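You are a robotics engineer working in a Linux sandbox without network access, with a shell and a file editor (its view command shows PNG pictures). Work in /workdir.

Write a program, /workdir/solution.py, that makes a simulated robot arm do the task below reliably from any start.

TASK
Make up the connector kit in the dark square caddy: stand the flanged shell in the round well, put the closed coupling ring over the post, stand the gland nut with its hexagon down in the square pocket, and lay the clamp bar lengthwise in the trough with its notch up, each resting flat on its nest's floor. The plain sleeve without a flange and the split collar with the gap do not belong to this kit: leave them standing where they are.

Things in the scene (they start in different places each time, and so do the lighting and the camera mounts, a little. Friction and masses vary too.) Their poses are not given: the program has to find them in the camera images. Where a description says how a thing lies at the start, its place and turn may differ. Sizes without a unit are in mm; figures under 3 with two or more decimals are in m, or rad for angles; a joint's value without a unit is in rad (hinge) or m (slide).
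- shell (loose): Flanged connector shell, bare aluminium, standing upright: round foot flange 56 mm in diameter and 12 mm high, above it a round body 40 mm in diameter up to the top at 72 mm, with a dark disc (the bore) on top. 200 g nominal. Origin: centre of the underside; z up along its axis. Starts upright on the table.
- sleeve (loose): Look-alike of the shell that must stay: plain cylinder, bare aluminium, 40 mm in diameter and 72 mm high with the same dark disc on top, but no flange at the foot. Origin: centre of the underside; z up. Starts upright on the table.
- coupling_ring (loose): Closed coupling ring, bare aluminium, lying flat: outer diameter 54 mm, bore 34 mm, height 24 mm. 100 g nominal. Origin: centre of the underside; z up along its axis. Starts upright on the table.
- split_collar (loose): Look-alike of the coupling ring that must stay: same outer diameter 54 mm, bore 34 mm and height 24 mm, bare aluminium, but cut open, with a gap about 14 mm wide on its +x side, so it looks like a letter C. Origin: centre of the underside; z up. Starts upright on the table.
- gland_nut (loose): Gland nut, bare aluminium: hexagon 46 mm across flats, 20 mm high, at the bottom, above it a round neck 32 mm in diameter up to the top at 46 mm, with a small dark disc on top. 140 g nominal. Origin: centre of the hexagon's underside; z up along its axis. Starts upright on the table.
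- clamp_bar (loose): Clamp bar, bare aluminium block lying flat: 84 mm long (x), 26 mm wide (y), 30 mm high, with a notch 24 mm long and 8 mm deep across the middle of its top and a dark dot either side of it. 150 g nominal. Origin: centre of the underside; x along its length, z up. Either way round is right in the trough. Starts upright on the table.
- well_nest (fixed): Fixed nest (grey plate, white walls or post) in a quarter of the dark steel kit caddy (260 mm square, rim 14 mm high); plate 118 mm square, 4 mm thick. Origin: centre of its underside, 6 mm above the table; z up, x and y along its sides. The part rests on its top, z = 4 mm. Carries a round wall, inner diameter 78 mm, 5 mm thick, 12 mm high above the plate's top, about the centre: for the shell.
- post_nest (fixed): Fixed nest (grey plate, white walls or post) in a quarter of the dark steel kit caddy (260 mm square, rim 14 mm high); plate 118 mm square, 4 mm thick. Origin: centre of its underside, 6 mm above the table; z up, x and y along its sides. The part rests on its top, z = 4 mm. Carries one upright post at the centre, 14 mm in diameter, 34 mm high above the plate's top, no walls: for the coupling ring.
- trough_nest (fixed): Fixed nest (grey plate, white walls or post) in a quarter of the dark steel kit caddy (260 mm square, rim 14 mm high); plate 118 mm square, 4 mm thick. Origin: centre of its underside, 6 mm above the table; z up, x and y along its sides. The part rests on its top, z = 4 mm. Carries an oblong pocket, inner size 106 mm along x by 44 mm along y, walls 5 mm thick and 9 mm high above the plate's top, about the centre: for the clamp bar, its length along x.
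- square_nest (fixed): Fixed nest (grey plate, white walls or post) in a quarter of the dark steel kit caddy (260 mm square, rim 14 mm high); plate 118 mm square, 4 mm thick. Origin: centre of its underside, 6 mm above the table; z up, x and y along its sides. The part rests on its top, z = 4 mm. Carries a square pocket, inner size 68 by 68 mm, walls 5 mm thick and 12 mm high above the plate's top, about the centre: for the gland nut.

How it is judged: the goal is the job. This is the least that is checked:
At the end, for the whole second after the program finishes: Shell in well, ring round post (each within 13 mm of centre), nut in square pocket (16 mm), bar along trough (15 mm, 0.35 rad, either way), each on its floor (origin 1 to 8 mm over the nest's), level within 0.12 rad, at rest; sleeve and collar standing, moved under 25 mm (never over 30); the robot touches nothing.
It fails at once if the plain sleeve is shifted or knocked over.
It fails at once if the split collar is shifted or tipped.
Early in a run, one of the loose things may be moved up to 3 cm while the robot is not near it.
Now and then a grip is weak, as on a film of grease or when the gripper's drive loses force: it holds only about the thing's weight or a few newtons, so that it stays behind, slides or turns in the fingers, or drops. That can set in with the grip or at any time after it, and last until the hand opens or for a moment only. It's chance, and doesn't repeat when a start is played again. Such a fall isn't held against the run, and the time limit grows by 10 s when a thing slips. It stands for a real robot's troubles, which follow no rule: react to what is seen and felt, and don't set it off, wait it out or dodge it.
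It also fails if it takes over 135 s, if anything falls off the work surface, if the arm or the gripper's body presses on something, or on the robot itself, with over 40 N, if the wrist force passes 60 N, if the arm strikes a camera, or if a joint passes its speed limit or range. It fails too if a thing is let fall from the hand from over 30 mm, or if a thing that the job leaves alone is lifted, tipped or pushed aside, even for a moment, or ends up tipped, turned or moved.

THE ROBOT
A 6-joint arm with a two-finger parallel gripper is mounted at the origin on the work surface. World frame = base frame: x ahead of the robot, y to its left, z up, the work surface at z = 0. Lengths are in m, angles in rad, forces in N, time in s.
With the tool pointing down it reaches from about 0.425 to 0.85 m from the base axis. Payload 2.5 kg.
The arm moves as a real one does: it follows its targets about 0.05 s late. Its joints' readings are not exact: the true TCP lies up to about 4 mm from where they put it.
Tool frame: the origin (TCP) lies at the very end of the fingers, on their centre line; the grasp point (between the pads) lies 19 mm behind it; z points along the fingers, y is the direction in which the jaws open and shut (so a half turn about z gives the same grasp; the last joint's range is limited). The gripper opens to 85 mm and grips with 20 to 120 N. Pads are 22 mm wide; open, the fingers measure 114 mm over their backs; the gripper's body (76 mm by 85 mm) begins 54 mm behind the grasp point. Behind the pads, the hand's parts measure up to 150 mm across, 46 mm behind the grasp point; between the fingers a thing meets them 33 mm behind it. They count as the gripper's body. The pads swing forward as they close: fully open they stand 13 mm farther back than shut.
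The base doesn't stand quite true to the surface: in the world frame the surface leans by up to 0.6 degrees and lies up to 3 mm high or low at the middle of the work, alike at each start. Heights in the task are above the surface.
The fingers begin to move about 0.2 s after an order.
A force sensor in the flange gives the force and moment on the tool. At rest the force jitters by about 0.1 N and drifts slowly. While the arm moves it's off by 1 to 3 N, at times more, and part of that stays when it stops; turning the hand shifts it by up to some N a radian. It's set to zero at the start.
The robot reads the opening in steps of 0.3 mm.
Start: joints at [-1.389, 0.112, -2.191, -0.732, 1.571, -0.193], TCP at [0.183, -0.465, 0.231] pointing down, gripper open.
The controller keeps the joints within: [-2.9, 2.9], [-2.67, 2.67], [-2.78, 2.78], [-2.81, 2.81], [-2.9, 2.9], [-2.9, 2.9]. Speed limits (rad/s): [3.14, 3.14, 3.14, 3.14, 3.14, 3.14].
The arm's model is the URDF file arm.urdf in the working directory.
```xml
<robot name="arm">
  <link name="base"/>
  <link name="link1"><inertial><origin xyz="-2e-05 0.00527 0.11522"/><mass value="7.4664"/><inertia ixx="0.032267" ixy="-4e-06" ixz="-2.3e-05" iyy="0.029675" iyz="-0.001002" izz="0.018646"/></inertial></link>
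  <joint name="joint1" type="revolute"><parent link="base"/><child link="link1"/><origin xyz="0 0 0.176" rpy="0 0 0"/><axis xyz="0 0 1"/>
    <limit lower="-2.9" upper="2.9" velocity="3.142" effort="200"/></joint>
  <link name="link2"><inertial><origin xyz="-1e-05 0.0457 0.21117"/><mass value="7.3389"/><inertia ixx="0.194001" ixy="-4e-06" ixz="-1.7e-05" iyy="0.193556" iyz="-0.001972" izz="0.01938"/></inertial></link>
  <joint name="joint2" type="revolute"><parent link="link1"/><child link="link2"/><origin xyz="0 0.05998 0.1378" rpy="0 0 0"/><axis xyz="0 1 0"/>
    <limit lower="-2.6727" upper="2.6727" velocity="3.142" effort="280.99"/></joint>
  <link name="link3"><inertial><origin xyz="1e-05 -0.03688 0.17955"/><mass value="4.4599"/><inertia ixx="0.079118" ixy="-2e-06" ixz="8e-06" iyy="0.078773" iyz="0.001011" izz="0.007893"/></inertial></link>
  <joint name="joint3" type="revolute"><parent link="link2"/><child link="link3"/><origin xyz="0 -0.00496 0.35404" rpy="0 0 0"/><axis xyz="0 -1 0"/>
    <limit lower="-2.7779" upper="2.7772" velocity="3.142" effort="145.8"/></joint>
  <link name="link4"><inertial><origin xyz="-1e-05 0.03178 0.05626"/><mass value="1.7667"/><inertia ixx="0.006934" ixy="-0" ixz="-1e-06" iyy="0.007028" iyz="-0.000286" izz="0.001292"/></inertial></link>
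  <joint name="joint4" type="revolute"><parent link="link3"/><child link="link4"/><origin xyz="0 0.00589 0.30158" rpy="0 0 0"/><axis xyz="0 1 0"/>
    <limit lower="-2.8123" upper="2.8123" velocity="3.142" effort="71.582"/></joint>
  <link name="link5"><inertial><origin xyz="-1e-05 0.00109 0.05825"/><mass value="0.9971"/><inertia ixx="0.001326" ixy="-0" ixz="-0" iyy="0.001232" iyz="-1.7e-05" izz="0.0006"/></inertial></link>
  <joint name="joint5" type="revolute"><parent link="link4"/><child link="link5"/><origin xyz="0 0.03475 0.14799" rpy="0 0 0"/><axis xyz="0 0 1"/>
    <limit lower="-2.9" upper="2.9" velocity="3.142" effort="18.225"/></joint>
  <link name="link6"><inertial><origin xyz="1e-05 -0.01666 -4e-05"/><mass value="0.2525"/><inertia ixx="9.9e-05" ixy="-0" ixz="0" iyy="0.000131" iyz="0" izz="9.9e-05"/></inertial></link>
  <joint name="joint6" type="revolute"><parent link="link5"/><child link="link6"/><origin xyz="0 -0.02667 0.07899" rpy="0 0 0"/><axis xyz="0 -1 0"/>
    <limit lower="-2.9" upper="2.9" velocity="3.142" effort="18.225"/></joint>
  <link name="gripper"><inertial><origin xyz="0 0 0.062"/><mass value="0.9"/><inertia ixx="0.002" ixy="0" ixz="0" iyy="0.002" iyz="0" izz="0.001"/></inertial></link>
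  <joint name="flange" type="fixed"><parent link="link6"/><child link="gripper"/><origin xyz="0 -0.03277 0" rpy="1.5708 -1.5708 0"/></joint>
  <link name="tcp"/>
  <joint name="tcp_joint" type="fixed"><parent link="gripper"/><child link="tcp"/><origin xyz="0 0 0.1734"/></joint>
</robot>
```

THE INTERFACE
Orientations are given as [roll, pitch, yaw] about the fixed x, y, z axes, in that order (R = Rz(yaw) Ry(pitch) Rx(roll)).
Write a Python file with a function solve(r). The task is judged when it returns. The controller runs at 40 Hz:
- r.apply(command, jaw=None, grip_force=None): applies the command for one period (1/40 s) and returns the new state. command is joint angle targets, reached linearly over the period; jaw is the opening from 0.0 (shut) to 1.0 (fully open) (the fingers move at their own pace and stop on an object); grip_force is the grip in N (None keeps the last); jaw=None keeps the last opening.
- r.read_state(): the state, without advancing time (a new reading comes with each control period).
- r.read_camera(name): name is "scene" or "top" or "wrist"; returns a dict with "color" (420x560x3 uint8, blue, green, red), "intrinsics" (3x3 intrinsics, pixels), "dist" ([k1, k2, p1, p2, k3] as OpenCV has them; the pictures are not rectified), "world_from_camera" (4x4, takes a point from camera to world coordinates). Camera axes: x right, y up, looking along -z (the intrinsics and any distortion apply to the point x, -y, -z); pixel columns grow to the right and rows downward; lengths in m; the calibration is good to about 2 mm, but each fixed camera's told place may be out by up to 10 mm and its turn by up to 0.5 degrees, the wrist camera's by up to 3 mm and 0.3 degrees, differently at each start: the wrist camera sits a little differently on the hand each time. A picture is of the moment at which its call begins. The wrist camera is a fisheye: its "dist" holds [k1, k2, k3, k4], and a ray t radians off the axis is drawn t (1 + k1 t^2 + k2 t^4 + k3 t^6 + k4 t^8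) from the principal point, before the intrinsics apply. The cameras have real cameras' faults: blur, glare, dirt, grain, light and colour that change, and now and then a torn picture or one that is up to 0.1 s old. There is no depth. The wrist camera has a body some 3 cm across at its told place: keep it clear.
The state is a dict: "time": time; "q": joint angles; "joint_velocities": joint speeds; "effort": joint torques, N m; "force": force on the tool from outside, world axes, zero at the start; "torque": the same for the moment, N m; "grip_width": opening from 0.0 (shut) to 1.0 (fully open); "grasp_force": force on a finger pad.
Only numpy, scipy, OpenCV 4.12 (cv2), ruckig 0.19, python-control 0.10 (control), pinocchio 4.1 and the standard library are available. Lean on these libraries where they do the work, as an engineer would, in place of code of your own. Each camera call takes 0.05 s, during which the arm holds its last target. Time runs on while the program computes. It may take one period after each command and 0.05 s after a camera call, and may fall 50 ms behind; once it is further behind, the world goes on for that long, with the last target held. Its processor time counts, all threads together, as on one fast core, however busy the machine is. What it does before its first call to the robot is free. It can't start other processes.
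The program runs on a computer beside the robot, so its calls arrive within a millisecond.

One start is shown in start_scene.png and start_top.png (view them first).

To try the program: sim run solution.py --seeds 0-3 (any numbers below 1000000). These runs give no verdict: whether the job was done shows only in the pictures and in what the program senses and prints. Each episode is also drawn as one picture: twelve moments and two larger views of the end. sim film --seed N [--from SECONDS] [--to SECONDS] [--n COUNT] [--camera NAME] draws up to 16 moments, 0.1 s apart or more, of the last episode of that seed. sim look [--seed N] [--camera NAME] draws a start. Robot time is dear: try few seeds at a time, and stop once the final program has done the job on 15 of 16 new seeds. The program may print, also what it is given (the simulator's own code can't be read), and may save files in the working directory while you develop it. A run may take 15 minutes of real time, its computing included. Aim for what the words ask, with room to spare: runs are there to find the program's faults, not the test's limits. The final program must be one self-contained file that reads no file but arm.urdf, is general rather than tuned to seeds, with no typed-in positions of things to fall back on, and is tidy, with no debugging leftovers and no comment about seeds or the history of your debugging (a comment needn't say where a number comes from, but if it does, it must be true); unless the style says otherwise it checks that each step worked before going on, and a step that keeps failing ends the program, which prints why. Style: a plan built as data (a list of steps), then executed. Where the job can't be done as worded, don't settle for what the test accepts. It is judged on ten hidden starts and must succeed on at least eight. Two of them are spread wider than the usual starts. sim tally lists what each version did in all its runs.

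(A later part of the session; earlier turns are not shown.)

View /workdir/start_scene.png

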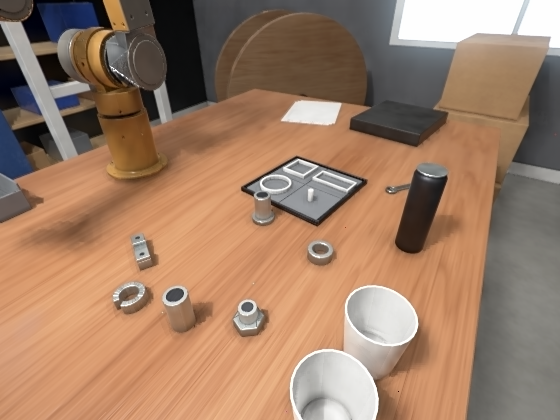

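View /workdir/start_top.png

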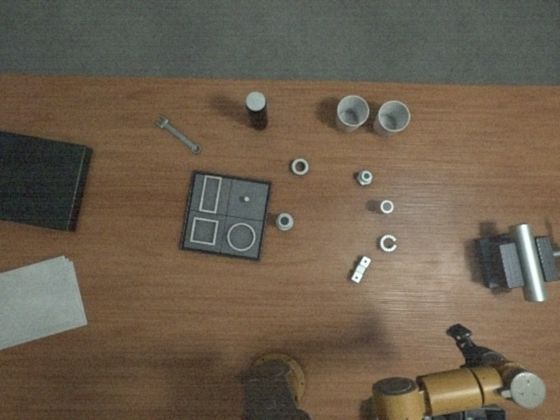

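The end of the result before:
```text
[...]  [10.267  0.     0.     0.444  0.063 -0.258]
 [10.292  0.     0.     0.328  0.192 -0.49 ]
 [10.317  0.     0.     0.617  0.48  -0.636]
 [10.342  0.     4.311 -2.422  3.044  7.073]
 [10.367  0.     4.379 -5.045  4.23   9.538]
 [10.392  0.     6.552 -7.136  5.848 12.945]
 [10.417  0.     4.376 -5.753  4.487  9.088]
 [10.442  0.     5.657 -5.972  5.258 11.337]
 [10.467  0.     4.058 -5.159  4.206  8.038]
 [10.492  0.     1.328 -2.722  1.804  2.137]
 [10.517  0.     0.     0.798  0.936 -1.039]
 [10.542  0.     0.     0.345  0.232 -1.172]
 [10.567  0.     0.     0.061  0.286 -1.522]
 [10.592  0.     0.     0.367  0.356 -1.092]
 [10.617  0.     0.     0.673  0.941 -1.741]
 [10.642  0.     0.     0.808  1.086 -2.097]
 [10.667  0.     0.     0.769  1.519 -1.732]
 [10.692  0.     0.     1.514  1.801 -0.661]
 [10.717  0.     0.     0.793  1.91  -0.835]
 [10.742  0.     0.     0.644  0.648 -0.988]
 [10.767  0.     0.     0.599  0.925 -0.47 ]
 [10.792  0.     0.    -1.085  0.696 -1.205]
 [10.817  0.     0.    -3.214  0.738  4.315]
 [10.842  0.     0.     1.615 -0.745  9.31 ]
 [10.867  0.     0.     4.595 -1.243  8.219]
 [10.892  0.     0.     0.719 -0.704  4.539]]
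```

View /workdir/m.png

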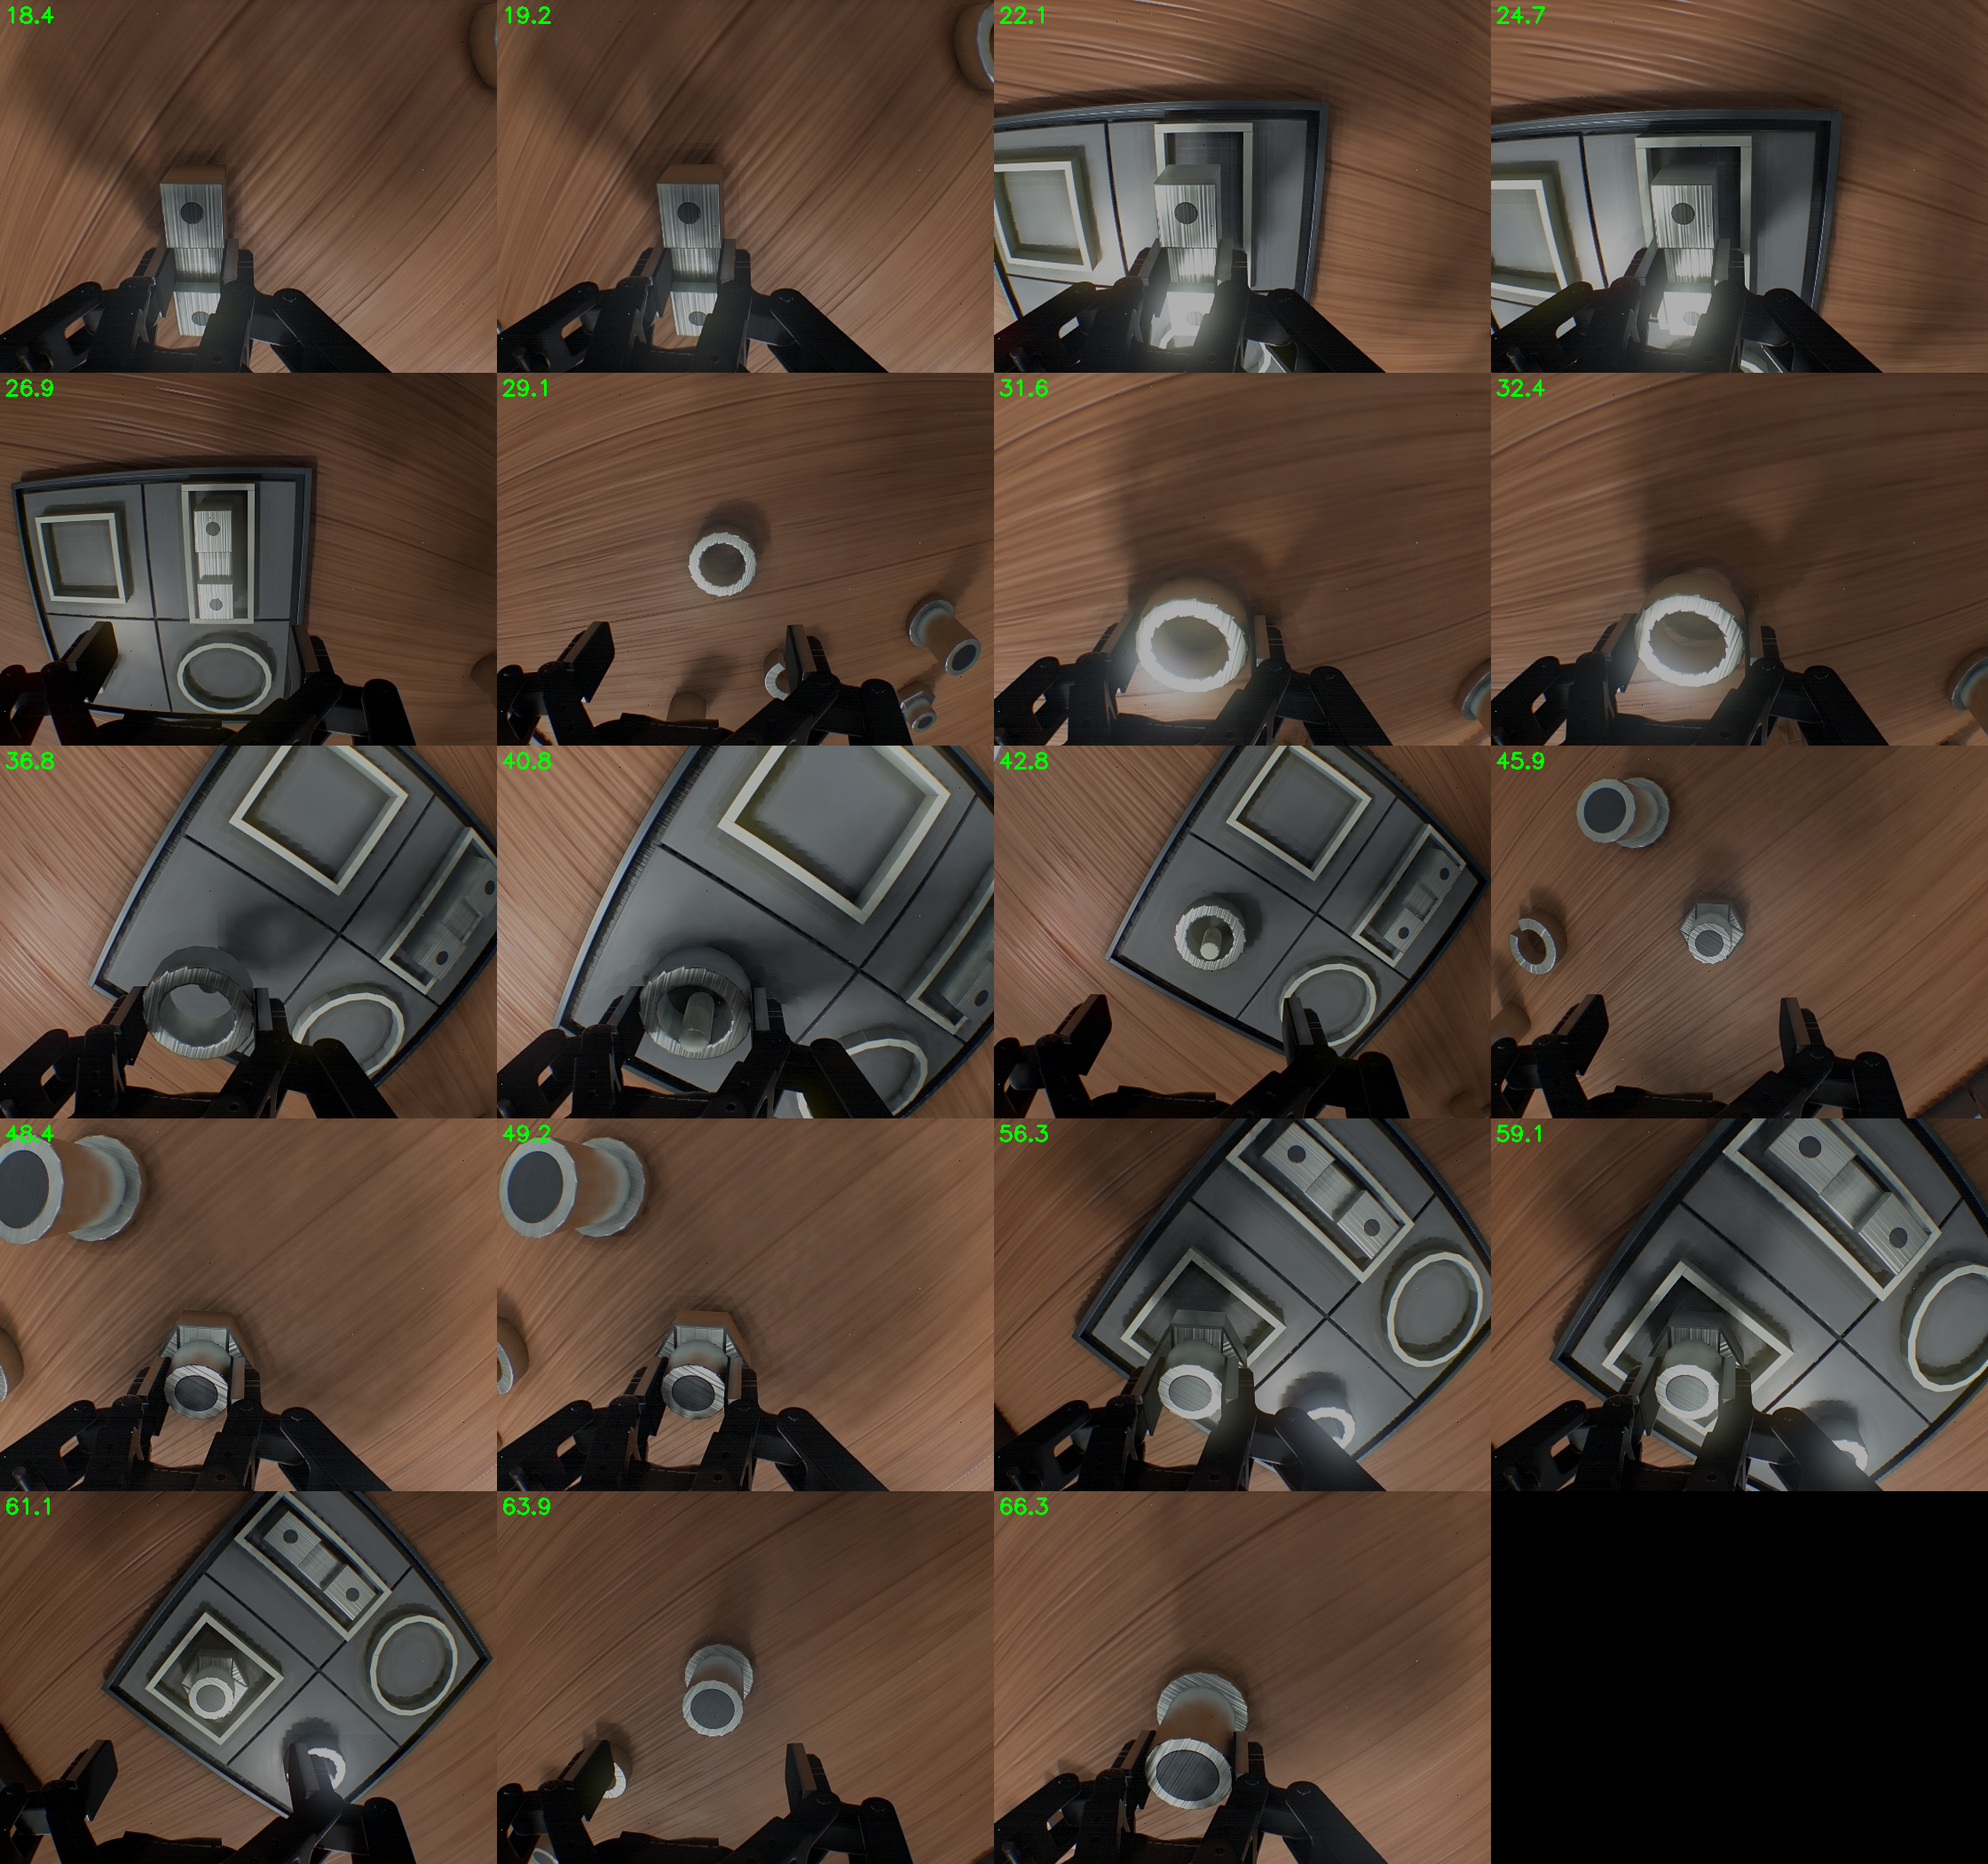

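```bash
cd /workdir; cat > dev/t4.py <<'E'
import sys,pickle,glob; sys.path.insert(0,'.')
from solution import *
np.set_printoptions(precision=1,suppress=True,linewidth=200)
class Fake:
    def __init__(s,c): s.c=c
    def read_camera(s,n): return s.c
m=pin.buildModelFromUrdf('arm.urdf'); d=m.createData()
def hand(q):
    pin.framesForwardKinematics(m,d,np.array(q)); t=d.oMf[m.getFrameId('tcp')]; return np.r_[t.translation,pin.rpy.matrixToRpy(t.rotation*[1,-1,-1])]
for f,sets in (('data/r_214972376.pkl',[(BAR,-10.8,0,18,25),(ANNULUS,-1.1,0,31,41),(NUT,-24.3,1.5,48,59.5),(TUBE,-42.4,0,66,76)]),('data/r_214984899.pkl',[(ANNULUS,-1.1,0,19,20.2),(ANNULUS,-1.1,0,25,34.1),(BAR,-10.8,0,41,49.2),(TUBE,-42.4,0,56,64.8),(NUT,-24.3,1.36,71,80.2)])):
  l,S=pickle.load(open(f,'rb'))
  for sh,z,yaw,a,b in sets:
    for sig in (0,1.5,2.5):
        out=[];ref=None
        for s in S:
            if s['name']=='wrist' and a<s['t']<b:
                v=View(Fake(s),'wrist'); v.rebase(hand(s['q']))
                if sig: v.grey=cv2.GaussianBlur(v.grey,(0,0),sig); v.pixel_size=lambda p,sig=sig:sig*.00045
                if ref is None: sc,ref=fit(sh.outline,[v],pose_at(0,0,z*MM,yaw),[3*MM,3*MM,0,0,0,.03*bool(sh.period)]); out.append(f'{sc:.2f} {ref[:3]*1e3}')
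                else:
                    P=np.array([raised(ref,-k*.0005) for k in range(-10,70)]); e=np.nan_to_num(v.match(sh.outline,P)).mean(1); out.append(f'{e.max():.2f} {(e.argmax()-10)/2}')
        print(sh.height,sig,' | '.join(out))
E
python dev/t4.py
```

```text
0.03 0 0.56 [  0.2   2.8 -10.8] | 0.56 0.0 | 0.41 -0.5 | 0.50 -0.5
0.03 1.5 0.54 [  0.2   2.9 -10.8] | 0.53 0.0 | 0.43 0.0 | 0.46 0.0
0.03 2.5 0.59 [  0.5   3.4 -10.8] | 0.58 0.0 | 0.48 0.5 | 0.49 1.0
0.024 0 0.48 [ 0.2  3.4 -1.1] | 0.50 4.5 | 0.09 5.5 | 0.17 5.5
0.024 1.5 0.63 [-0.3  3.2 -1.1] | 0.67 4.5 | 0.16 2.0 | 0.28 6.5
0.024 2.5 0.77 [-0.4  2.7 -1.1] | 0.82 4.5 | 0.27 3.5 | 0.38 7.0
0.046 0 0.52 [ -0.6   2.3 -24.3] | 0.51 0.0 | 0.39 0.5 | 0.43 0.5
0.046 1.5 0.58 [ -0.4   2.7 -24.3] | 0.56 0.0 | 0.51 0.0 | 0.53 0.5
0.046 2.5 0.66 [ -0.3   2.9 -24.3] | 0.64 0.5 | 0.55 0.0 | 0.60 0.5
0.07200000000000001 0 0.76 [ -0.7   2.5 -42.4] | 0.77 0.0 | 0.52 0.5 | 0.48 0.5
0.07200000000000001 1.5 0.80 [ -0.6   2.6 -42.4] | 0.81 0.5 | 0.54 0.5 | 0.53 0.5
0.07200000000000001 2.5 0.86 [ -0.4   2.6 -42.4] | 0.86 0.5 | 0.57 0.0 | 0.55 0.0
0.024 0 0.51 [-0.5 -0.3 -1.1] | 0.53 13.5
0.024 1.5 0.68 [-0.9  0.6 -1.1] | 0.71 13.0
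0.024 2.5 0.82 [-0.7 -0.  -1.1] | 0.83 13.0
0.024 0 0.41 [-0.2  1.  -1.1] | 0.43 0.0 | 0.27 0.5 | 0.23 1.0
0.024 1.5 0.55 [-0.4  0.9 -1.1] | 0.57 0.5 | 0.39 0.5 | 0.35 1.0
0.024 2.5 0.69 [-0.4  0.4 -1.1] | 0.70 0.5 | 0.54 0.5 | 0.49 1.0
0.03 0 0.60 [ -1.    0.1 -10.8] | 0.54 0.0 | 0.46 0.5 | 0.52 0.5
0.03 1.5 0.57 [ -0.8   0.2 -10.8] | 0.49 0.0 | 0.43 0.5 | 0.45 0.5
0.03 2.5 0.60 [ -0.6   0.5 -10.8] | 0.52 0.0 | 0.47 0.5 | 0.44 1.0
0.07200000000000001 0 0.56 [ -0.7   0.1 -42.4] | 0.56 0.0 | 0.51 -0.5 | 0.50 -0.5
0.07200000000000001 1.5 0.51 [ -0.5   0.1 -42.4] | 0.53 0.5 | 0.50 -0.5 | 0.46 -0.5
0.07200000000000001 2.5 0.57 [ -0.3   0.1 -42.4] | 0.58 0.0 | 0.54 0.0 | 0.47 -1.0
0.046 0 0.61 [  0.3   0.1 -24.3] | 0.59 0.0 | 0.42 -1.0 | 0.47 -1.0
0.046 1.5 0.63 [  0.1   0.2 -24.3] | 0.62 0.0 | 0.45 0.0 | 0.44 -0.5
0.046 2.5 0.70 [  0.1   0.1 -24.3] | 0.68 0.0 | 0.49 0.5 | 0.46 0.0
```

```bash
cd /workdir; cat > dev/edit1.py <<'E'
s=open('solution.py').read()
def rep(a,b):
    global s
    assert s.count(a)==1,(a,s.count(a)); s=s.replace(a,b)
def between(a,b,new):
    global s
    i=s.index(a); j=s.index(b,i); s=s[:i]+new+s[j:]
rep('''    def __init__(self, robot, camera, hidden=None):
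''','''    def __init__(self, robot, camera, distance, hidden=None):
''')
between("        self.colour = cv2.GaussianBlur(median","        pose = np.array(shots[1]",'''        self.K = np.array(shots[1]["intrinsics"], np.float32)
        self.dist = np.array(shots[1]["dist"], np.float32)
        sigma = max(0.6, GRAIN * self.K[0, 0] / distance)
        self.colour = cv2.GaussianBlur(median.astype(np.float32), (0, 0), sigma)
        self.grey = self.colour[..., 0] - 0.35 * self.colour[..., 2]    # metal bright, wood dark
        if hidden is not None:
            self.grey[hidden] = np.nan
''')
rep("max(blur, self.pixel_size(poses[0]))","max(blur, GRAIN, self.pixel_size(poses[0]))")
rep("MAX_TRIES = 5\n","GRAIN = 1.1 * MM            # finer detail, such as the brushing of the metal, is smoothed away\nMAX_TRIES = 5\n")
rep('''    tips: float     # fingertip height above the part's underside
''','''    tips: float     # fingertip height above the part's underside
    play: float     # how far off its nest's centre the part may end up
''')
between('    "shell": Handling','}\n\n\n@dataclass(eq=False)','''    "shell": Handling("well", 0.040, 0.044, 0.010),
    "ring": Handling("post", 0.054, 0.005, 0.010),
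    "nut": Handling("square", 0.032, 0.025, 0.011),
    "bar": Handling("trough", 0.026, 0.011, 0.010),
''')
rep('''    name: str = "part"
''','''    name: str = "part"
    astray: bool = False    # it fell or went missing, so it may be elsewhere or leaning
    seated: bool = False
''')
rep('''def kit_evidence(''','''def fit_leaning(shape, views, guess):
    """Like fit, for a part that may lean; it is turned about its top face, which is what shows."""
    top = np.array([0, 0, shape.height])
    outline, yaw_spread = shape.outline - [*top, 0, 0, 0], 0.1 * bool(shape.period)
    pose = fit(outline, views, raised(guess, shape.height), [5 * MM, 5 * MM, 6 * MM, 0.2, 0.2, yaw_spread], 10, 240)[1]
    score, pose = fit(outline, views, pose, [2 * MM, 2 * MM, 2 * MM, 0.08, 0.08, yaw_spread / 2])
    return score, np.r_[to_world(pose, -top), pose[3:]]


def kit_evidence(''')
rep('''def apart(a, b):''','''def lean(pose):
    return np.arccos(min(1.0, rotation(pose)[2, 2]))


def apart(a, b):''')
between("    def tick(self, pose):","    def wait(",'''    @property
    def grip_weak(self):
        return max(self.pad_forces) < GRIP_FORCE / 3

    @property
    def holding(self):
        return self.held_width is not None and self.width > self.held_width - 4 * MM

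    def tick(self, pose):
        self.q, self.pose = self.joints_for(pose), pose
        self.state = self.robot.apply(self.q, self.opening / FULL_OPENING, GRIP_FORCE)
        self.forces.append(self.state["force"])
        self.pad_forces.append(self.state["grasp_force"])

''')
rep('''        self.forces = deque([self.state["force"]], maxlen=16)

    def placement''','''        self.forces = deque([self.state["force"]], maxlen=16)
        self.pad_forces = deque([0.0], maxlen=3)

    def placement''')
between("    def move(self, poses, speed):","    def set_opening",'''    def move(self, poses, speed, alarm=None):
        """Follow a path.  Back away from an unexpected force; brake if alarm() names a trouble."""
        path = self.timed(poses, speed)
        self.forces = deque([self.state["force"]], maxlen=16)
        for i, pose in enumerate(path):
            self.tick(pose)
            if min(np.linalg.norm(self.forces[k] - self.forces[0]) for k in (-1, -2)) > BUMP_FORCE:
                for back in path[:i][:-10:-1]:
                    self.tick(back)
                raise Setback("the hand bumped into something")
            if trouble := alarm and alarm():
                for index in i + np.cumsum(np.linspace(0.9, 0, 10)):
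                    self.tick(np.array([np.interp(index, np.arange(len(path)), column) for column in path.T]))
                raise Setback(trouble)

    def lower_to_touch(self, lowest):
        """Creep down; the hand's height at contact, or None if there was none above the lowest."""
        self.wait(0.1)
        rest = np.mean(list(self.forces)[-4:], axis=0)[2]
        while self.pose[2] > lowest and (self.held_width is None or self.holding):
            self.tick(raised(self.pose, -TOUCH_SPEED * PERIOD))
            if self.state["force"][2] - rest > TOUCH_FORCE:
                height = self.measured_pose()[2]
                self.tick(raised(self.pose, 1 * MM))
                self.wait(0.15)
                return height
        return None

''')
between("    def look(self","    # -- moving about",'''    def look(self):
        self.arm.wait(0.2)
        return View(self.robot, "wrist", self.arm.pose[2] + 0.12, self.open_hand)

    def look_from_top(self):
        view = View(self.robot, "top", 1.2)
        view.eye = view.eye + self.top_offset
        return view

    def look_into_hand(self):
        self.arm.wait(0.2)
        view = View(self.robot, "wrist", 0.16)
        view.rebase(self.arm.measured_pose())
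        return view

    def matches_near(self, view, part, distance, floor=SURE_MATCH, lift=0.0):
        """Upright poses, best first, at which the part seems to stand near its last place."""
        centre = np.r_[part.pose[:2], self.ground(part.pose) + lift]
        found = view.search(part.shape, centre, distance, max(1.5 * MM, 0.75 * view.pixel_size(centre)), floor)
        return [pose for _, pose in found if self.unclaimed(pose, part)]

    def unclaimed(self, pose, part):
        return all(apart(pose, other.pose) > 0.035 for other in self.parts if other is not part)

    def measure(self, view, part, distance=0.05, floor=SURE_MATCH):
        """The pose of a part that stands upright near its last place, or None."""
        for pose in self.matches_near(view, part, distance, floor):
            pose[2] = self.ground(pose)
            return fit(part.shape.outline, [view], pose, [2 * MM, 2 * MM, 0, 0, 0, 0.04 * bool(part.shape.period)])[1]
        return None

    def track(self, view, tolerance=0.0):
        """Update the standing parts in view that are off by the tolerance; returns those seen."""
        seen = []
        for part in self.parts:
            if not (part is self.held or part.seated or part.astray) and view.sees(part.shape.outline, part.pose):
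                pose = self.measure(view, part)
                if pose is not None:
                    seen.append(part)
                    if apart(pose, part.pose) >= tolerance:
                        part.pose = pose
        return seen

    def track_from_top(self):
        self.track(self.look_from_top(), 8 * MM)

    def in_nest(self, part):
        handling = KIT[part.name]
        nest = self.nest_pose(handling.nest)
        askew = part.shape is BAR and abs(wrap(part.pose[5] - nest[5], np.pi)) > 0.2
        return apart(part.pose, nest) < handling.play and lean(part.pose) == 0 and not askew

    def sunk_in_hand(self, part):
        """How far the part has slid down the pads since it was gripped; None if it has turned."""
        drops = np.arange(-5, 35, 0.5) * MM
        poses = np.array([raised(self.grip, -drop) for drop in drops])
        scores = np.nan_to_num(self.look_into_hand().match(part.shape.outline, poses)).mean(axis=1)
        print("sunk", round(scores.max(), 2), drops[scores.argmax()] * 1000)  # DEBUG
        return drops[scores.argmax()] if scores.max() > 0.33 else None

''')
s=s.replace('self.track(self.look("top"), 8 * MM)','self.track_from_top()').replace('self.look("top")','self.look_from_top()')
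between("    def travel(self, goal):","    def view_pose",'''    def rise(self):
        hover = self.table(self.arm.pose) + HOVER
        if self.arm.pose[2] < hover - 0.01:
            self.arm.move(np.r_[self.arm.pose[:2], hover, self.arm.pose[3:]], APPROACH_SPEED)

    def travel(self, goal):
        """Take the empty hand up, over the parts and round the clutter to a pose, and open it."""
        self.rise()
        self.arm.opening = FULL_OPENING
        plan = FloorPlan(self.arm.pose, goal)
        plan.shun(self.clutter, 0.14, 50)
        self.arm.move(along_way(plan.way(), self.arm.pose, goal), TRAVEL_SPEED)
        self.arm.set_opening(FULL_OPENING)

    def free_spot(self, near, but=None):
        """A place on the bare table, near a point and well away from everything."""
        plan = FloorPlan(near, near)
        plan.cost += apart(plan.grid, near) / 0.05
        plan.shun(self.obstacles(but), 0.12, 200)
        plan.shun(self.clutter, 0.2, 200)
        plan.cost[apart(plan.grid, self.caddy) < 0.2] = np.inf
        spot = plan.grid.reshape(-1, 3)[plan.cost.argmin()]
        return pose_at(*spot[:2], self.table(spot), azimuth(spot))

    def over_bare_table(self):
        return apart(self.obstacles(but=self.held), self.arm.pose).min() > 0.055 and not self.in_caddy(self.arm.pose)

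''')
between("    def grasp_pose(self, part):","    # -- survey steps",'''    def grasp_pose(self, part):
        """The grasp along the part's axis with the most room round the hand."""
        handling, obstacles = KIT[part.name], self.obstacles(but=part)
        opening = handling.width + APPROACH_GAP
        tips = np.array([[x, y * (opening / 2 + 0.008), pad_setback(handling.width)] for x in (-0.011, 0.011) for y in (-1, 1)])
        options = []
        for extra in (0, 4 * MM, 8 * MM) if part.astray else (0,):
            point = to_world(part.pose, np.array([0, 0, handling.tips + extra - pad_setback(handling.width)]))
            for yaw in self.hand_yaws(point, part.pose[5] if part.shape is BAR else None):
                turn = rotation(part.pose) @ rotation(pose_at(0, 0, 0, yaw - part.pose[5]))
                pose = np.r_[point, Rotation.from_matrix(turn).as_euler("xyz")]
                pose[5] = yaw + wrap(pose[5] - yaw)
                scrape = max(0.0, self.ground(point) + 2 * MM - to_world(pose, tips)[:, 2].min())
                effort = 0.002 * abs(yaw - azimuth(point)) + 0.001 * abs(yaw - self.arm.pose[5])
                options.append((self.roominess([pose], opening, obstacles) - 10 * scrape - 0.5 * extra - effort, pose))
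        return max(options, key=lambda option: option[0])[1]

    def carry_path(self, part, goal, axis=None):
        """Hand poses that take the held part low, round what stands about, to just above a goal."""
        handling, start, obstacles = KIT[part.name], self.arm.pose, self.obstacles(but=part)
        others = [other for other in self.parts if other is not part]
        hang = part.shape.height - pad_setback(handling.width)  # of the part about to slip out
        plan = FloorPlan(start, goal)
        lowest = self.table(start) + hang + 0.012
        load = max(part.shape.radius, np.hypot(0.012, handling.width / 2 + 0.015))
        height = np.maximum(lowest, plan.tallest_within(obstacles, load + 0.014) + hang + 0.002)
        for x, y, half_x, half_y, bottom in hand_boxes(handling.width)[1:]:
            reach = np.hypot(abs(x) + half_x, abs(y) + half_y) + 0.012
            height = np.maximum(height, plan.tallest_within(obstacles, reach) + 0.008 - bottom)
        plan.cost += 100 * (height - lowest)
        plan.shun(self.clutter, 0.16, 40)
        for other in others:
            plan.shun(other.body(), 0.12, 4 if other.name in KIT else 16)
        way = plan.way()
        heights = ndimage.maximum_filter1d(height[plan.cells(way)[0]], 9, mode="nearest")
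        heights = ndimage.gaussian_filter1d(heights, 2.0, mode="nearest")
        bodies = np.vstack([other.body() for other in others])

        def path_to(yaw):
            end = pose_at(0, 0, 0, yaw)
            poses = along_way(way, pose_at(0, 0, 0, start[5]), end)
            poses[:, :2] -= np.linspace([0, 0], to_world(end, self.grip[:3])[:2], len(way))
            poses[:, 2] = heights
            return poses

        def merit(poses):
            down = np.r_[poses[-1, :2], self.ground(goal) - self.grip[2], poses[-1, 3:]]
            effort = 0.002 * abs(down[5] - azimuth(goal)) + 0.001 * abs(down[5] - start[5])
            return self.roominess([*poses[::5], down], handling.width + RELEASE_GAP, bodies) - effort

        return max(map(path_to, self.hand_yaws(goal, axis)), key=merit)

''')
rep("GRIP_FORCE = 45.0\n","APPROACH_GAP, RELEASE_GAP = 0.018, 0.012    # opening beyond the part's width\nGRIP_FORCE = 45.0\n")
between("        middle = np.mean([self.part","        self.arm.opening = 0.0",'''        spot = self.free_spot(np.mean([self.part(name).pose for name in KIT], axis=0))
        self.travel(raised(spot, HOVER))
''')
rep('''        self.arm.opening = 0.0
        self.track(self.look())
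''','''        self.track(self.look())
''')
rep("low = pose_at(*spot[:2], 0.016, above[5])","low = raised(spot, 0.016)")
rep("        self.slope = np.array([0, 0, height])\n","")
rep('''        self.held = None                # the''','''        self.touched = None             # the point of the table that was felt
        self.held = None                # the''')
between("        self.travel(self.view_pose(self.caddy","        score, pose = fit(PLATES",'''        self.travel(self.view_pose(self.caddy, SURVEY_HEIGHT, self.fresh_turn("caddy")))
        view = self.look()
        guess = pose_at(*self.caddy[:2] + self.top_offset[:2], self.touched[2], self.caddy[5])
        pose = fit(PLATES, [view], guess, [8 * MM, 8 * MM, 3 * MM, 0, 0, 0.02])[1]
''')
rep('''        lean = run[:2] * run[2] / (run[:2] @ run[:2])
        self.slope = np.r_[lean, self.touched[2] - lean @ self.touched[:2]]''','''        gradient = run[:2] * run[2] / (run[:2] @ run[:2])
        self.slope = np.r_[gradient, self.touched[2] - gradient @ self.touched[:2]]''')
rep('''            part.pose[2] = self.table(part.pose)
        self.track_from_top()
''','''            part.pose[2] = self.table(part.pose)
''')
rep('''        visits = Counter()
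''','')
between("            if visits[target] == 3:","            view = self.look()\n            for part in self.track(view)",'''            if self.visits[target] == 3:
                raise Setback("a part cannot be made out with the wrist camera")
            self.travel(self.view_pose(target.pose, SURVEY_HEIGHT, self.fresh_turn(target)))
''')
rep('''    def roominess(''','''    def fresh_turn(self, subject):
        """Each further look at a thing is from another side, in case glare spoilt the last."""
        self.visits[subject] += 1
        return (0.0, 0.9, -0.9)[(self.visits[subject] - 1) % 3]

    def roominess(''')
rep('''        self.grip = None                # its pose in the hand's frame
''','''        self.grip = None                # its pose in the hand's frame
        self.visits = Counter()
''')
between("    # -- steps for one part","# ------------------------------------------------------------------------------------ the plan",'''    # -- steps for one part

    def locate(self, part):
        """Measure the part and its neighbours afresh, since any of them may have been moved."""
        self.track_from_top()
        if not part.astray:
            above = self.grasp_pose(part)
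            above[2] = self.table(above) + HOVER
            self.travel(above)
            part.astray = part not in self.track(self.look())
        if part.astray and not self.search_round(part):
            self.search_from_top(part)
            if not self.search_round(part):
                raise Setback("the part is not to be found standing; it may have tipped over")
        self.track_from_top()
        part.seated = self.in_nest(part)

    def search_round(self, part):
        """Find a fallen part, which may lean on a wall, in wrist pictures from three sides."""
        views = []
        side = np.copysign(1.2, self.arm.pose[5] - azimuth(self.arm.pose))
        for turn in (side, 0, -side):
            self.travel(self.view_pose(part.pose, 0.15, turn))
            views.append(self.look())
        self.track(views[1])
        guesses = [pose for view in views for lift in (0, 0.012)
                   for pose in self.matches_near(view, part, 0.09, 0.35, lift)[:2]]
        fits = [fit_leaning(part.shape, views, guess) for guess in guesses]
        fits = [(score, pose) for score, pose in fits
                if self.unclaimed(pose, part) and -0.008 < pose[2] - self.ground(pose) < 0.045 and lean(pose) < 0.8]
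        score, pose = max(fits, key=lambda found: found[0], default=(0, None))
        print("round", round(score, 2), None if pose is None else (pose.round(3), round(pose[2] - self.ground(pose), 4), round(lean(pose), 2)))  # DEBUG
        if score < 0.5:
            return False
        if lean(pose) < 0.12 and pose[2] - self.ground(pose) < 5 * MM:
            top = to_world(pose, np.array([0, 0, part.shape.height]))
            pose = pose_at(*top[:2], self.ground(top), pose[5])
        part.pose = pose
        return True

    def search_from_top(self, part):
        """Swing the arm aside and look for the part far round its last place."""
        aside = azimuth(part.pose) - np.copysign(0.7, azimuth(part.pose))
        self.travel(self.view_pose([0.5 * np.cos(aside), 0.5 * np.sin(aside)], SURVEY_HEIGHT))
        for pose in self.matches_near(self.look_from_top(), part, 0.3)[:1]:
            part.pose = pose

    def grasp(self, part):
        pose, width = self.grasp_pose(part), KIT[part.name].width
        room = hand_clearance(pose, width + APPROACH_GAP, self.obstacles(but=part))
        print("room", round(room, 4), "turn", round(pose[5] - azimuth(pose), 2))  # DEBUG
        if room < 1 * MM:
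            raise Setback("there is no room for the fingers")
        near = np.r_[to_world(pose, np.array([0, 0, 0.03])), pose[3:]]
        self.arm.opening = width + APPROACH_GAP
        self.arm.move(np.r_[near[:2], self.arm.pose[2], near[3:]], APPROACH_SPEED)
        self.arm.set_opening(width + APPROACH_GAP)
        if part.astray:
            self.arm.move(near, APPROACH_SPEED)
        self.arm.move(pose, 2 * TOUCH_SPEED if part.astray else APPROACH_SPEED)
        self.arm.set_opening(0.0)
        print("grip", round(self.arm.width, 4), round(self.arm.state["grasp_force"], 1))  # DEBUG
        if abs(self.arm.width - width) > 4 * MM:
            raise Setback(f"the fingers stopped {self.arm.width / MM:.0f} mm apart")
        self.arm.held_width, self.held = self.arm.width, part
        self.grip = pose_at(*(part.pose[:3] - pose[:3]) @ rotation(pose), part.pose[5] - pose[5])
        spread = [3 * MM, 3 * MM, 0, 0, 0, 0.03 * bool(part.shape.period)]
        score, seen = fit(part.shape.outline, [self.look_into_hand()], self.grip, spread)
        print("in hand", round(score, 2), (seen[:3] * 1000).round(1))  # DEBUG
        if score > 0.35:
            self.grip = seen

    def lift(self, part):
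        """Lift a little and see that the part has come along."""
        self.arm.move(raised(self.arm.pose, 0.012), APPROACH_SPEED)
        sunk = self.sunk_in_hand(part)
        if self.arm.grip_weak or not self.arm.holding:
            raise Setback("the grip is weak")
        if sunk is not None and sunk > 3 * MM:
            raise Setback("the part slid in the fingers")

    def carry(self, part):
        def alarm():
            if not self.arm.holding:
                return "the part slipped out of the fingers"
            if self.arm.grip_weak and self.over_bare_table():
                return "the grip has gone weak"
            return None

        nest = self.nest_pose(KIT[part.name].nest)
        path = self.carry_path(part, nest, nest[5] - self.grip[5] if part.shape is BAR else None)
        print("carry", len(path), "under", ((path[:, 2] + self.grip[2]) * 1000).round()[::5].tolist(), "turn", round(path[-1, 5] - azimuth(nest), 2))  # DEBUG
        part.astray = True
        self.arm.move(path[0], APPROACH_SPEED, alarm)
        self.arm.move(path[1:], CARRY_SPEED, alarm)

    def seat(self, part):
        """Lower the part until it is felt to stand on its nest's floor."""
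        expected = self.ground(self.arm.pose) - self.grip[2]
        height = self.arm.lower_to_touch(expected - 6 * MM)
        print("seat", None if height is None else round((height - expected) * 1000, 1))  # DEBUG
        if not self.arm.holding:
            raise Setback("the part slipped out of the fingers")
        if height is not None and height - expected > 4 * MM:
            sunk = self.sunk_in_hand(part)
            if sunk is None or height - expected - sunk > 5 * MM:
                raise Setback("the part stopped above its nest's floor")

    def release(self, part):
        hand = self.arm.pose
        part.pose = pose_at(*hand[:2], self.ground(hand), hand[5] + self.grip[5])
        self.held = None
        self.arm.set_opening(KIT[part.name].width + RELEASE_GAP)
        self.rise()

    def verify(self, part):
        self.arm.set_opening(FULL_OPENING)
        view = self.look()
        pose = self.measure(view, part, 0.02, 0.5)
        if pose is None:
            raise Setback("the part is not seen standing in its nest")
        part.pose = pose
        nest = self.nest_pose(KIT[part.name].nest)  # DEBUG
        print("placed", ((part.pose - nest)[:2] * 1000).round(1), round(wrap(part.pose[5] - nest[5], np.pi), 3), round(view.score(part.shape.outline, part.pose), 2))  # DEBUG
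        if not self.in_nest(part):
            raise Setback("the part is off its nest's centre")
        part.seated = True

    def inspect(self):
        """See from above the caddy that nothing has been knocked out of its nest since."""
        self.travel(self.view_pose(self.caddy, SURVEY_HEIGHT, self.fresh_turn("kit")))
        view = self.look()
        for part in map(self.part, KIT):
            pose = self.measure(view, part, 0.02, 0.45)
            print("inspect", part.name, None if pose is None else (((pose - part.pose)[:2] * 1000).round(1), round(view.score(part.shape.outline, pose), 2)))  # DEBUG
            part.seated = pose is not None and apart(pose, part.pose) < 7 * MM
        if doubtful := [name for name in KIT if not self.part(name).seated]:
            raise Setback(f"not seen in place: {', '.join(doubtful)}")

    def recover(self):
        """After a setback: put down what is still held, open the fingers and draw them up."""
        part = self.held
        if part and self.arm.holding:
            if apart(self.arm.pose, part.pose) > 0.01 and not self.over_bare_table():
                path = self.carry_path(part, self.free_spot(self.arm.pose, but=part))
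                self.arm.move(path[0], APPROACH_SPEED)
                self.arm.move(path[1:], CARRY_SPEED)
            self.arm.lower_to_touch(self.ground(self.arm.pose) - self.grip[2] - 2 * MM)
        if part:
            self.release(part)
        elif self.arm.opening == 0 and self.arm.width > 0.01:
            self.arm.set_opening(self.arm.width + RELEASE_GAP)
        self.rise()


''')
between("def assembly_plan(job):","def solve(r)",'''def assembly_plan(job):
    """The parts nearest the caddy go first, which clears the way for the others."""
    order = sorted(KIT, key=lambda name: apart(job.part(name).pose, job.caddy))
    return [Step(action, name, restart=True) for name in order for action in TRANSFER] + [Step("inspect", restart=True)]


def execute(job, plan):
    """Run the steps in order, passing over parts that are seated; False if one keeps failing."""
    failures, i = Counter(), 0
    while i < len(plan):
        step = plan[i]
        subject = [job.part(step.part)] if step.part else []
        try:
            if not any(part.seated for part in subject):
                print(f"{job.robot.read_state()['time']:.1f} {step.action} {step.part}", end=" ")  # DEBUG
                getattr(job, step.action)(*subject)
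            i += 1
        except Setback as setback:
            print(f"{' '.join(filter(None, [step.action, step.part]))}: {setback}")
            failures[step.part] += 1
            job.recover()
            if failures[step.part] == MAX_TRIES:
                print(f"Stopped after {MAX_TRIES} failed tries.")
                return False
            i = 0 if step.restart else i
    return True


''')
between("    fallback: str = None","TRANSFER =",'''    restart: bool = False   # after a setback, go through the plan again rather than repeat the step


SURVEY = [Step("map_table"), Step("identify_parts", restart=True), Step("touch_table"), Step("measure_caddy")]
''')
open('solution.py','w').write(s)
E
python dev/edit1.py && python -c "import solution" && sim run dev/wrap.py --seeds 3-6
```

```text
seed 3: ran (100.07 s, 4.27 s of it while the program computed)
  peaks (forces smoothed over 0.04 s; joint_speed as a share of its limit): {'wrist_N': 12.21, 'joint_speed': 0.44}
  printed:
    0.0 map_table None 1.1 identify_parts None {'ring': ([0.8999999761581421, 0.8600000143051147], [0.512, -0.447]), 'shell': ([0.9399999976158142], [0.695, -0.083]), 'bar': ([1.0, 1.0, 1.0], [0.523, -0.204]), 'collar': ([-0.4000000059604645], [0.346, -0.059]), 'sleeve': ([-0.20000000298023224, -0.14000000059604645, -0.17000000178813934, -0.07999999821186066], [0.61, -0.138]), 'nut': ([1.0, 1.0], [0.47, -0.086])}
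    9.2 touch_table None 13.9 measure_caddy None caddy 0.8046655 [0.586  0.1396 0.0071 0.     0.     0.0447] [ 0.3903 -0.2148  0.0029]
    16.8 locate shell 18.6 grasp shell room 0.0578 turn 0.67
    grip 0.0385 47.5
    in hand 0.81 [ -0.1   0.5 -42.4]
    20.7 lift shell sunk 0.81 0.0
    21.5 carry shell carry 29 under [48.0, 57.0, 59.0, 59.0, 59.0, 59.0] turn 0.0
    24.2 seat shell seat 1.2
    27.2 release shell 28.3 verify shell placed [ 0.1 -0.3] -0.045 0.87
    29.1 locate nut 31.1 grasp nut room 0.043 turn 0.0
    grip 0.0303 47.0
    in hand 0.61 [  0.3   0.8 -24.3]
    33.3 lift nut sunk 0.61 0.5
    34.0 carry nut carry 19 under [39.0, 46.0, 52.0, 52.0] turn -0.67
    36.2 seat nut seat -0.2
    39.0 release nut 40.1 verify nut placed [1.  0.8] 0.541 0.81
    verify nut: the part is off its nest's centre
    41.0 locate nut round 0.79 (array([ 0.649,  0.084,  0.017,  0.027, -0.018,  0.567]), np.float64(0.0004), np.float64(0.03))
    46.6 locate bar 48.5 grasp bar room 0.0294 turn 2.04
    grip 0.0245 49.8
    in hand 0.69 [  0.5   1.5 -10.8]
    50.8 lift bar sunk 0.44 13.5
    lift bar: the grip is weak
    52.9 locate bar 54.1 grasp bar room 0.0296 turn 2.04
    grip 0.0245 49.7
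    in hand 0.63 [  0.6   1.7 -10.8]
    56.4 lift bar sunk 0.63 0.5
    57.2 carry bar carry 43 under [35.0, 35.0, 35.0, 41.0, 60.0, 72.0, 72.0, 72.0, 58.0] turn -0.26
    60.8 seat bar seat -0.1
    63.5 release bar 64.7 verify bar placed [ 2.2 -0.6] 0.003 0.88
    verify bar: the part is off its nest's centre
    65.6 locate bar round 0.79 (array([ 0.645,  0.2  ,  0.017, -0.053, -0.006,  0.051]), np.float64(-0.0013), np.float64(0.05))
    72.2 grasp bar room 0.0107 turn -0.25
    grip 0.0229 44.6
    in hand 0.47 [ -0.1  -0.9 -18.8]
    76.7 lift bar sunk 0.35 1.5
    77.5 carry bar carry 2 under [39.0] turn -0.27
    78.2 seat bar seat 0.3
    80.0 release bar 81.2 verify bar placed [2.1 1.6] -0.006 0.85
    82.1 locate ring 84.8 grasp ring room 1.0 turn 0.0
    grip 0.0525 47.3
    in hand 0.84 [-0.4  0.8 -1.1]
    86.9 lift ring sunk 0.84 0.0
    87.7 carry ring carry 53 under [32.0, 32.0, 32.0, 32.0, 32.0, 32.0, 32.0, 36.0, 45.0, 69.0, 72.0] turn 0.0
    91.5 seat ring seat -0.3
    95.6 release ring 96.9 verify ring placed [ 1.7 -0. ] 1.526 0.83
    97.6 inspect None inspect shell (array([0.5, 0.5]), np.float32(0.81))
    inspect ring (array([-0.1,  1.9]), np.float32(0.81))
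    inspect nut (array([-0.4,  1.6]), np.float32(0.79))
    inspect bar (array([-0.4, -0.2]), np.float32(0.79))
    The kit is made up.
    data/r_215417762.pkl
seed 4: ran (74.09 s, 1.69 s of it while the program computed)
  peaks (forces smoothed over 0.04 s; joint_speed as a share of its limit): {'wrist_N': 10.95, 'joint_speed': 0.47}
  printed:
    0.0 map_table None 1.1 identify_parts None {'ring': ([0.8799999952316284, 0.8999999761581421], [0.573, -0.307]), 'sleeve': ([-0.18000000715255737, -0.25], [0.455, -0.173]), 'nut': ([1.0, 1.0], [0.524, -0.133]), 'shell': ([0.9200000166893005], [0.564, 0.055]), 'collar': ([-0.11999999731779099], [0.608, -0.218]), 'bar': ([1.0, 1.0], [0.359, -0.412])}
    5.1 touch_table None 9.6 measure_caddy None caddy 0.82632905 [0.4559 0.2917 0.005  0.     0.     1.3167] [ 0.4329 -0.3067  0.0025]
    13.0 locate shell 14.9 grasp shell room 0.0351 turn 0.0
    grip 0.0387 47.8
    in hand 0.84 [  0.8   0.  -42.4]
    17.0 lift shell sunk 0.84 -0.5
    17.8 carry shell carry 15 under [51.0, 57.0, 57.0] turn 0.0
    19.6 seat shell seat 1.3
    22.7 release shell 23.8 verify shell placed [-1.5 -0. ] -1.317 0.67
    24.6 locate nut 26.5 grasp nut room 0.0263 turn 0.33
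    grip 0.0303 46.8
    in hand 0.76 [  1.1   0.4 -24.3]
    28.7 lift nut sunk 0.77 0.0
    29.5 carry nut carry 52 under [36.0, 36.0, 36.0, 36.0, 36.0, 36.0, 36.0, 39.0, 48.0, 50.0, 50.0] turn 0.0
    33.3 seat nut seat 2.5
    35.8 release nut 36.9 verify nut placed [-2.  -0.5] -1.028 0.71
    37.8 locate ring 40.3 grasp ring room 0.0287 turn 1.0
    grip 0.0527 47.3
    in hand 0.86 [ 0.4 -0.2 -1.1]
    42.5 lift ring sunk 0.86 0.5
    43.3 carry ring carry 60 under [34.0, 40.0, 77.0, 94.0, 58.0, 39.0, 34.0, 33.0, 36.0, 41.0, 63.0, 70.0] turn 0.0
    47.7 seat ring seat 2.8
    51.5 release ring 52.8 verify ring placed [-1.5  0.6] -1.317 0.79
    53.5 locate bar 56.4 grasp bar room 1.0 turn 0.11
    grip 0.0245 49.4
    in hand 0.57 [ -0.2  -0.7 -10.8]
    58.6 lift bar sunk 0.56 0.0
    59.4 carry bar carry 129 under [33.0, 33.0, 33.0, 33.0, 33.0, 33.0, 34.0, 45.0, 48.0, 48.0, 47.0, 36.0, 33.0, 33.0, 33.0, 33.0, 33.0, 33.0, 33.0, 35.0, 41.0, 47.0, 48.0, 48.0, 48.0, 48.0] turn -0.99
    67.0 seat bar seat 3.6
    69.2 release bar 70.4 verify bar placed [-1.5  2.1] -0.01 0.89
    71.3 inspect None inspect shell (array([-0.1,  1.3]), np.float32(0.76))
    inspect ring (array([-0.2,  0.9]), np.float32(0.68))
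    inspect nut (array([1.3, 1.4]), np.float32(0.84))
    inspect bar (array([-0.3,  0.9]), np.float32(0.88))
    The kit is made up.
    data/r_215371955.pkl
seed 5: ran (72.28 s, 1.61 s of it while the program computed)
  peaks (forces smoothed over 0.04 s; joint_speed as a share of its limit): {'wrist_N': 12.54, 'joint_speed': 0.48}
  printed:
    0.0 map_table None 1.1 identify_parts None {'ring': ([0.9100000262260437, 0.8899999856948853], [0.582, -0.002]), 'sleeve': ([-0.2199999988079071, -0.14000000059604645], [0.43, -0.247]), 'collar': ([-0.07000000029802322, -0.12999999523162842], [0.499, -0.381]), 'shell': ([0.9200000166893005], [0.624, -0.345]), 'nut': ([1.0], [0.543, 0.099]), 'bar': ([1.0, 1.0], [0.516, -0.213])}
    5.8 touch_table None 10.2 measure_caddy None caddy 0.75520223 [0.5099 0.3768 0.0083 0.     0.     1.4333] [ 0.4462 -0.0652  0.0041]
    13.2 locate nut 15.2 grasp nut room 0.0371 turn 0.0
    grip 0.0303 46.7
    in hand 0.48 [  0.3  -0.4 -24.3]
    17.4 lift nut sunk 0.48 0.0
    18.1 carry nut carry 35 under [39.0, 41.0, 47.0, 50.0, 51.0, 53.0, 53.0] turn 0.0
    20.9 seat nut seat 0.8
    23.6 release nut 24.7 verify nut placed [-0.1  0.5] -0.936 0.69
    25.6 locate ring 27.9 grasp ring room 0.1128 turn 0.0
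    grip 0.0527 47.5
    in hand 0.74 [-0.1 -0.6 -1.1]
    30.0 lift ring sunk 0.75 0.5
    30.8 carry ring carry 33 under [36.0, 36.0, 36.0, 40.0, 50.0, 72.0, 73.0] turn 0.0
    33.4 seat ring seat 0.7
    37.3 release ring 38.6 verify ring placed [-0.3  0.7] -1.433 0.69
    39.3 locate bar 42.2 grasp bar room 0.0157 turn -0.94
    grip 0.0245 48.9
    in hand 0.62 [  0.7   0.3 -10.8]
    44.5 lift bar sunk 0.62 0.0
    45.3 carry bar carry 55 under [34.0, 34.0, 34.0, 34.0, 34.0, 34.0, 34.0, 35.0, 43.0, 48.0, 48.0] turn -0.76
    49.2 seat bar seat 0.0
    51.6 release bar 52.9 verify bar placed [-0.5  0. ] 0.016 0.89
    53.8 locate shell 56.5 grasp shell room 0.0685 turn 0.0
    grip 0.0387 47.4
    in hand 0.84 [ -0.2  -0.2 -42.4]
    58.5 lift shell sunk 0.83 0.0
    59.3 carry shell carry 79 under [42.0, 42.0, 42.0, 42.0, 42.0, 42.0, 42.0, 42.0, 42.0, 42.0, 51.0, 72.0, 82.0, 82.0, 82.0, 77.0] turn 0.0
    64.4 seat shell seat -0.1
    68.0 release shell 69.0 verify shell placed [ 0.2 -0.3] -1.433 0.51
    69.8 inspect None inspect shell (array([-0.3,  0.3]), np.float32(0.84))
    inspect ring (array([-1.5,  1.5]), np.float32(0.8))
    inspect nut (array([0.9, 0.5]), np.float32(0.8))
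    inspect bar (array([-0.4,  4.8]), np.float32(0.75))
    The kit is made up.
    data/r_215369991.pkl
seed 6: ran (48.08 s, 1.78 s of it while the program computed)
  peaks (forces smoothed over 0.04 s; joint_speed as a share of its limit): {'wrist_N': 12.84, 'joint_speed': 0.44}
  printed:
    0.0 map_table None 1.1 identify_parts None {'ring': ([0.8500000238418579, 0.9100000262260437], [0.587, -0.083]), 'sleeve': ([-0.07000000029802322, -0.12999999523162842, -0.10000000149011612], [0.6, -0.179]), 'collar': ([0.009999999776482582, 0.019999999552965164, 0.03999999910593033], [0.495, -0.162]), 'shell': ([0.949999988079071], [0.596, -0.287]), 'nut': ([1.0], [0.56, -0.003]), 'bar': ([1.0, 1.0, 1.0], [0.535, -0.268])}
    5.7 touch_table None 10.6 measure_caddy None caddy 0.76025313 [0.4613 0.2221 0.0085 0.     0.     1.4926] [ 0.3993 -0.2804  0.0026]
    13.8 locate nut 15.9 grasp nut room 0.0257 turn -0.5
    grip 0.0303 47.0
    in hand 0.7 [  0.6  -0.  -24.3]
    18.1 lift nut sunk 0.7 0.0
    18.9 carry nut carry 20 under [40.0, 47.0, 53.0, 54.0] turn 0.0
    21.2 seat nut seat -0.0
    24.0 release nut 25.1 verify nut placed [0.6 0.7] -0.587 0.58
    26.0 locate ring 28.4 grasp ring room 0.0268 turn -0.83
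    grip 0.0527 47.5
    in hand 0.83 [ 0.4 -0.3 -1.1]
    30.6 lift ring sunk 0.83 0.5
    31.3 carry ring carry 40 under [36.0, 36.0, 42.0, 44.0, 44.0, 49.0, 65.0, 73.0] turn 0.0
    34.6 seat ring seat -0.2
    38.6 release ring 39.9 verify ring placed [0.9 0.9] 0.078 0.76
    40.6 locate bar 43.6 grasp bar room -0.0097 turn -1.1
    grasp bar: there is no room for the fingers
    43.6 locate bar 44.4 grasp bar room -0.0098 turn -1.1
    grasp bar: there is no room for the fingers
    44.4 locate bar 45.2 grasp bar room -0.0098 turn -1.1
    grasp bar: there is no room for the fingers
    45.2 locate bar 46.0 grasp bar room -0.0098 turn -1.1
    grasp bar: there is no room for the fingers
    46.0 locate bar 46.8 grasp bar room -0.0098 turn -1.1
    grasp bar: there is no room for the fingers
    Stopped after 5 failed tries.
    data/r_215343805.pkl
seed 3 drawn, picture: /workdir/pics/film_16_3.png
seed 4 drawn, picture: /workdir/pics/film_16_4.png
seed 5 drawn, picture: /workdir/pics/film_16_5.png
seed 6 drawn, picture: /workdir/pics/film_16_6.png
4 run
```

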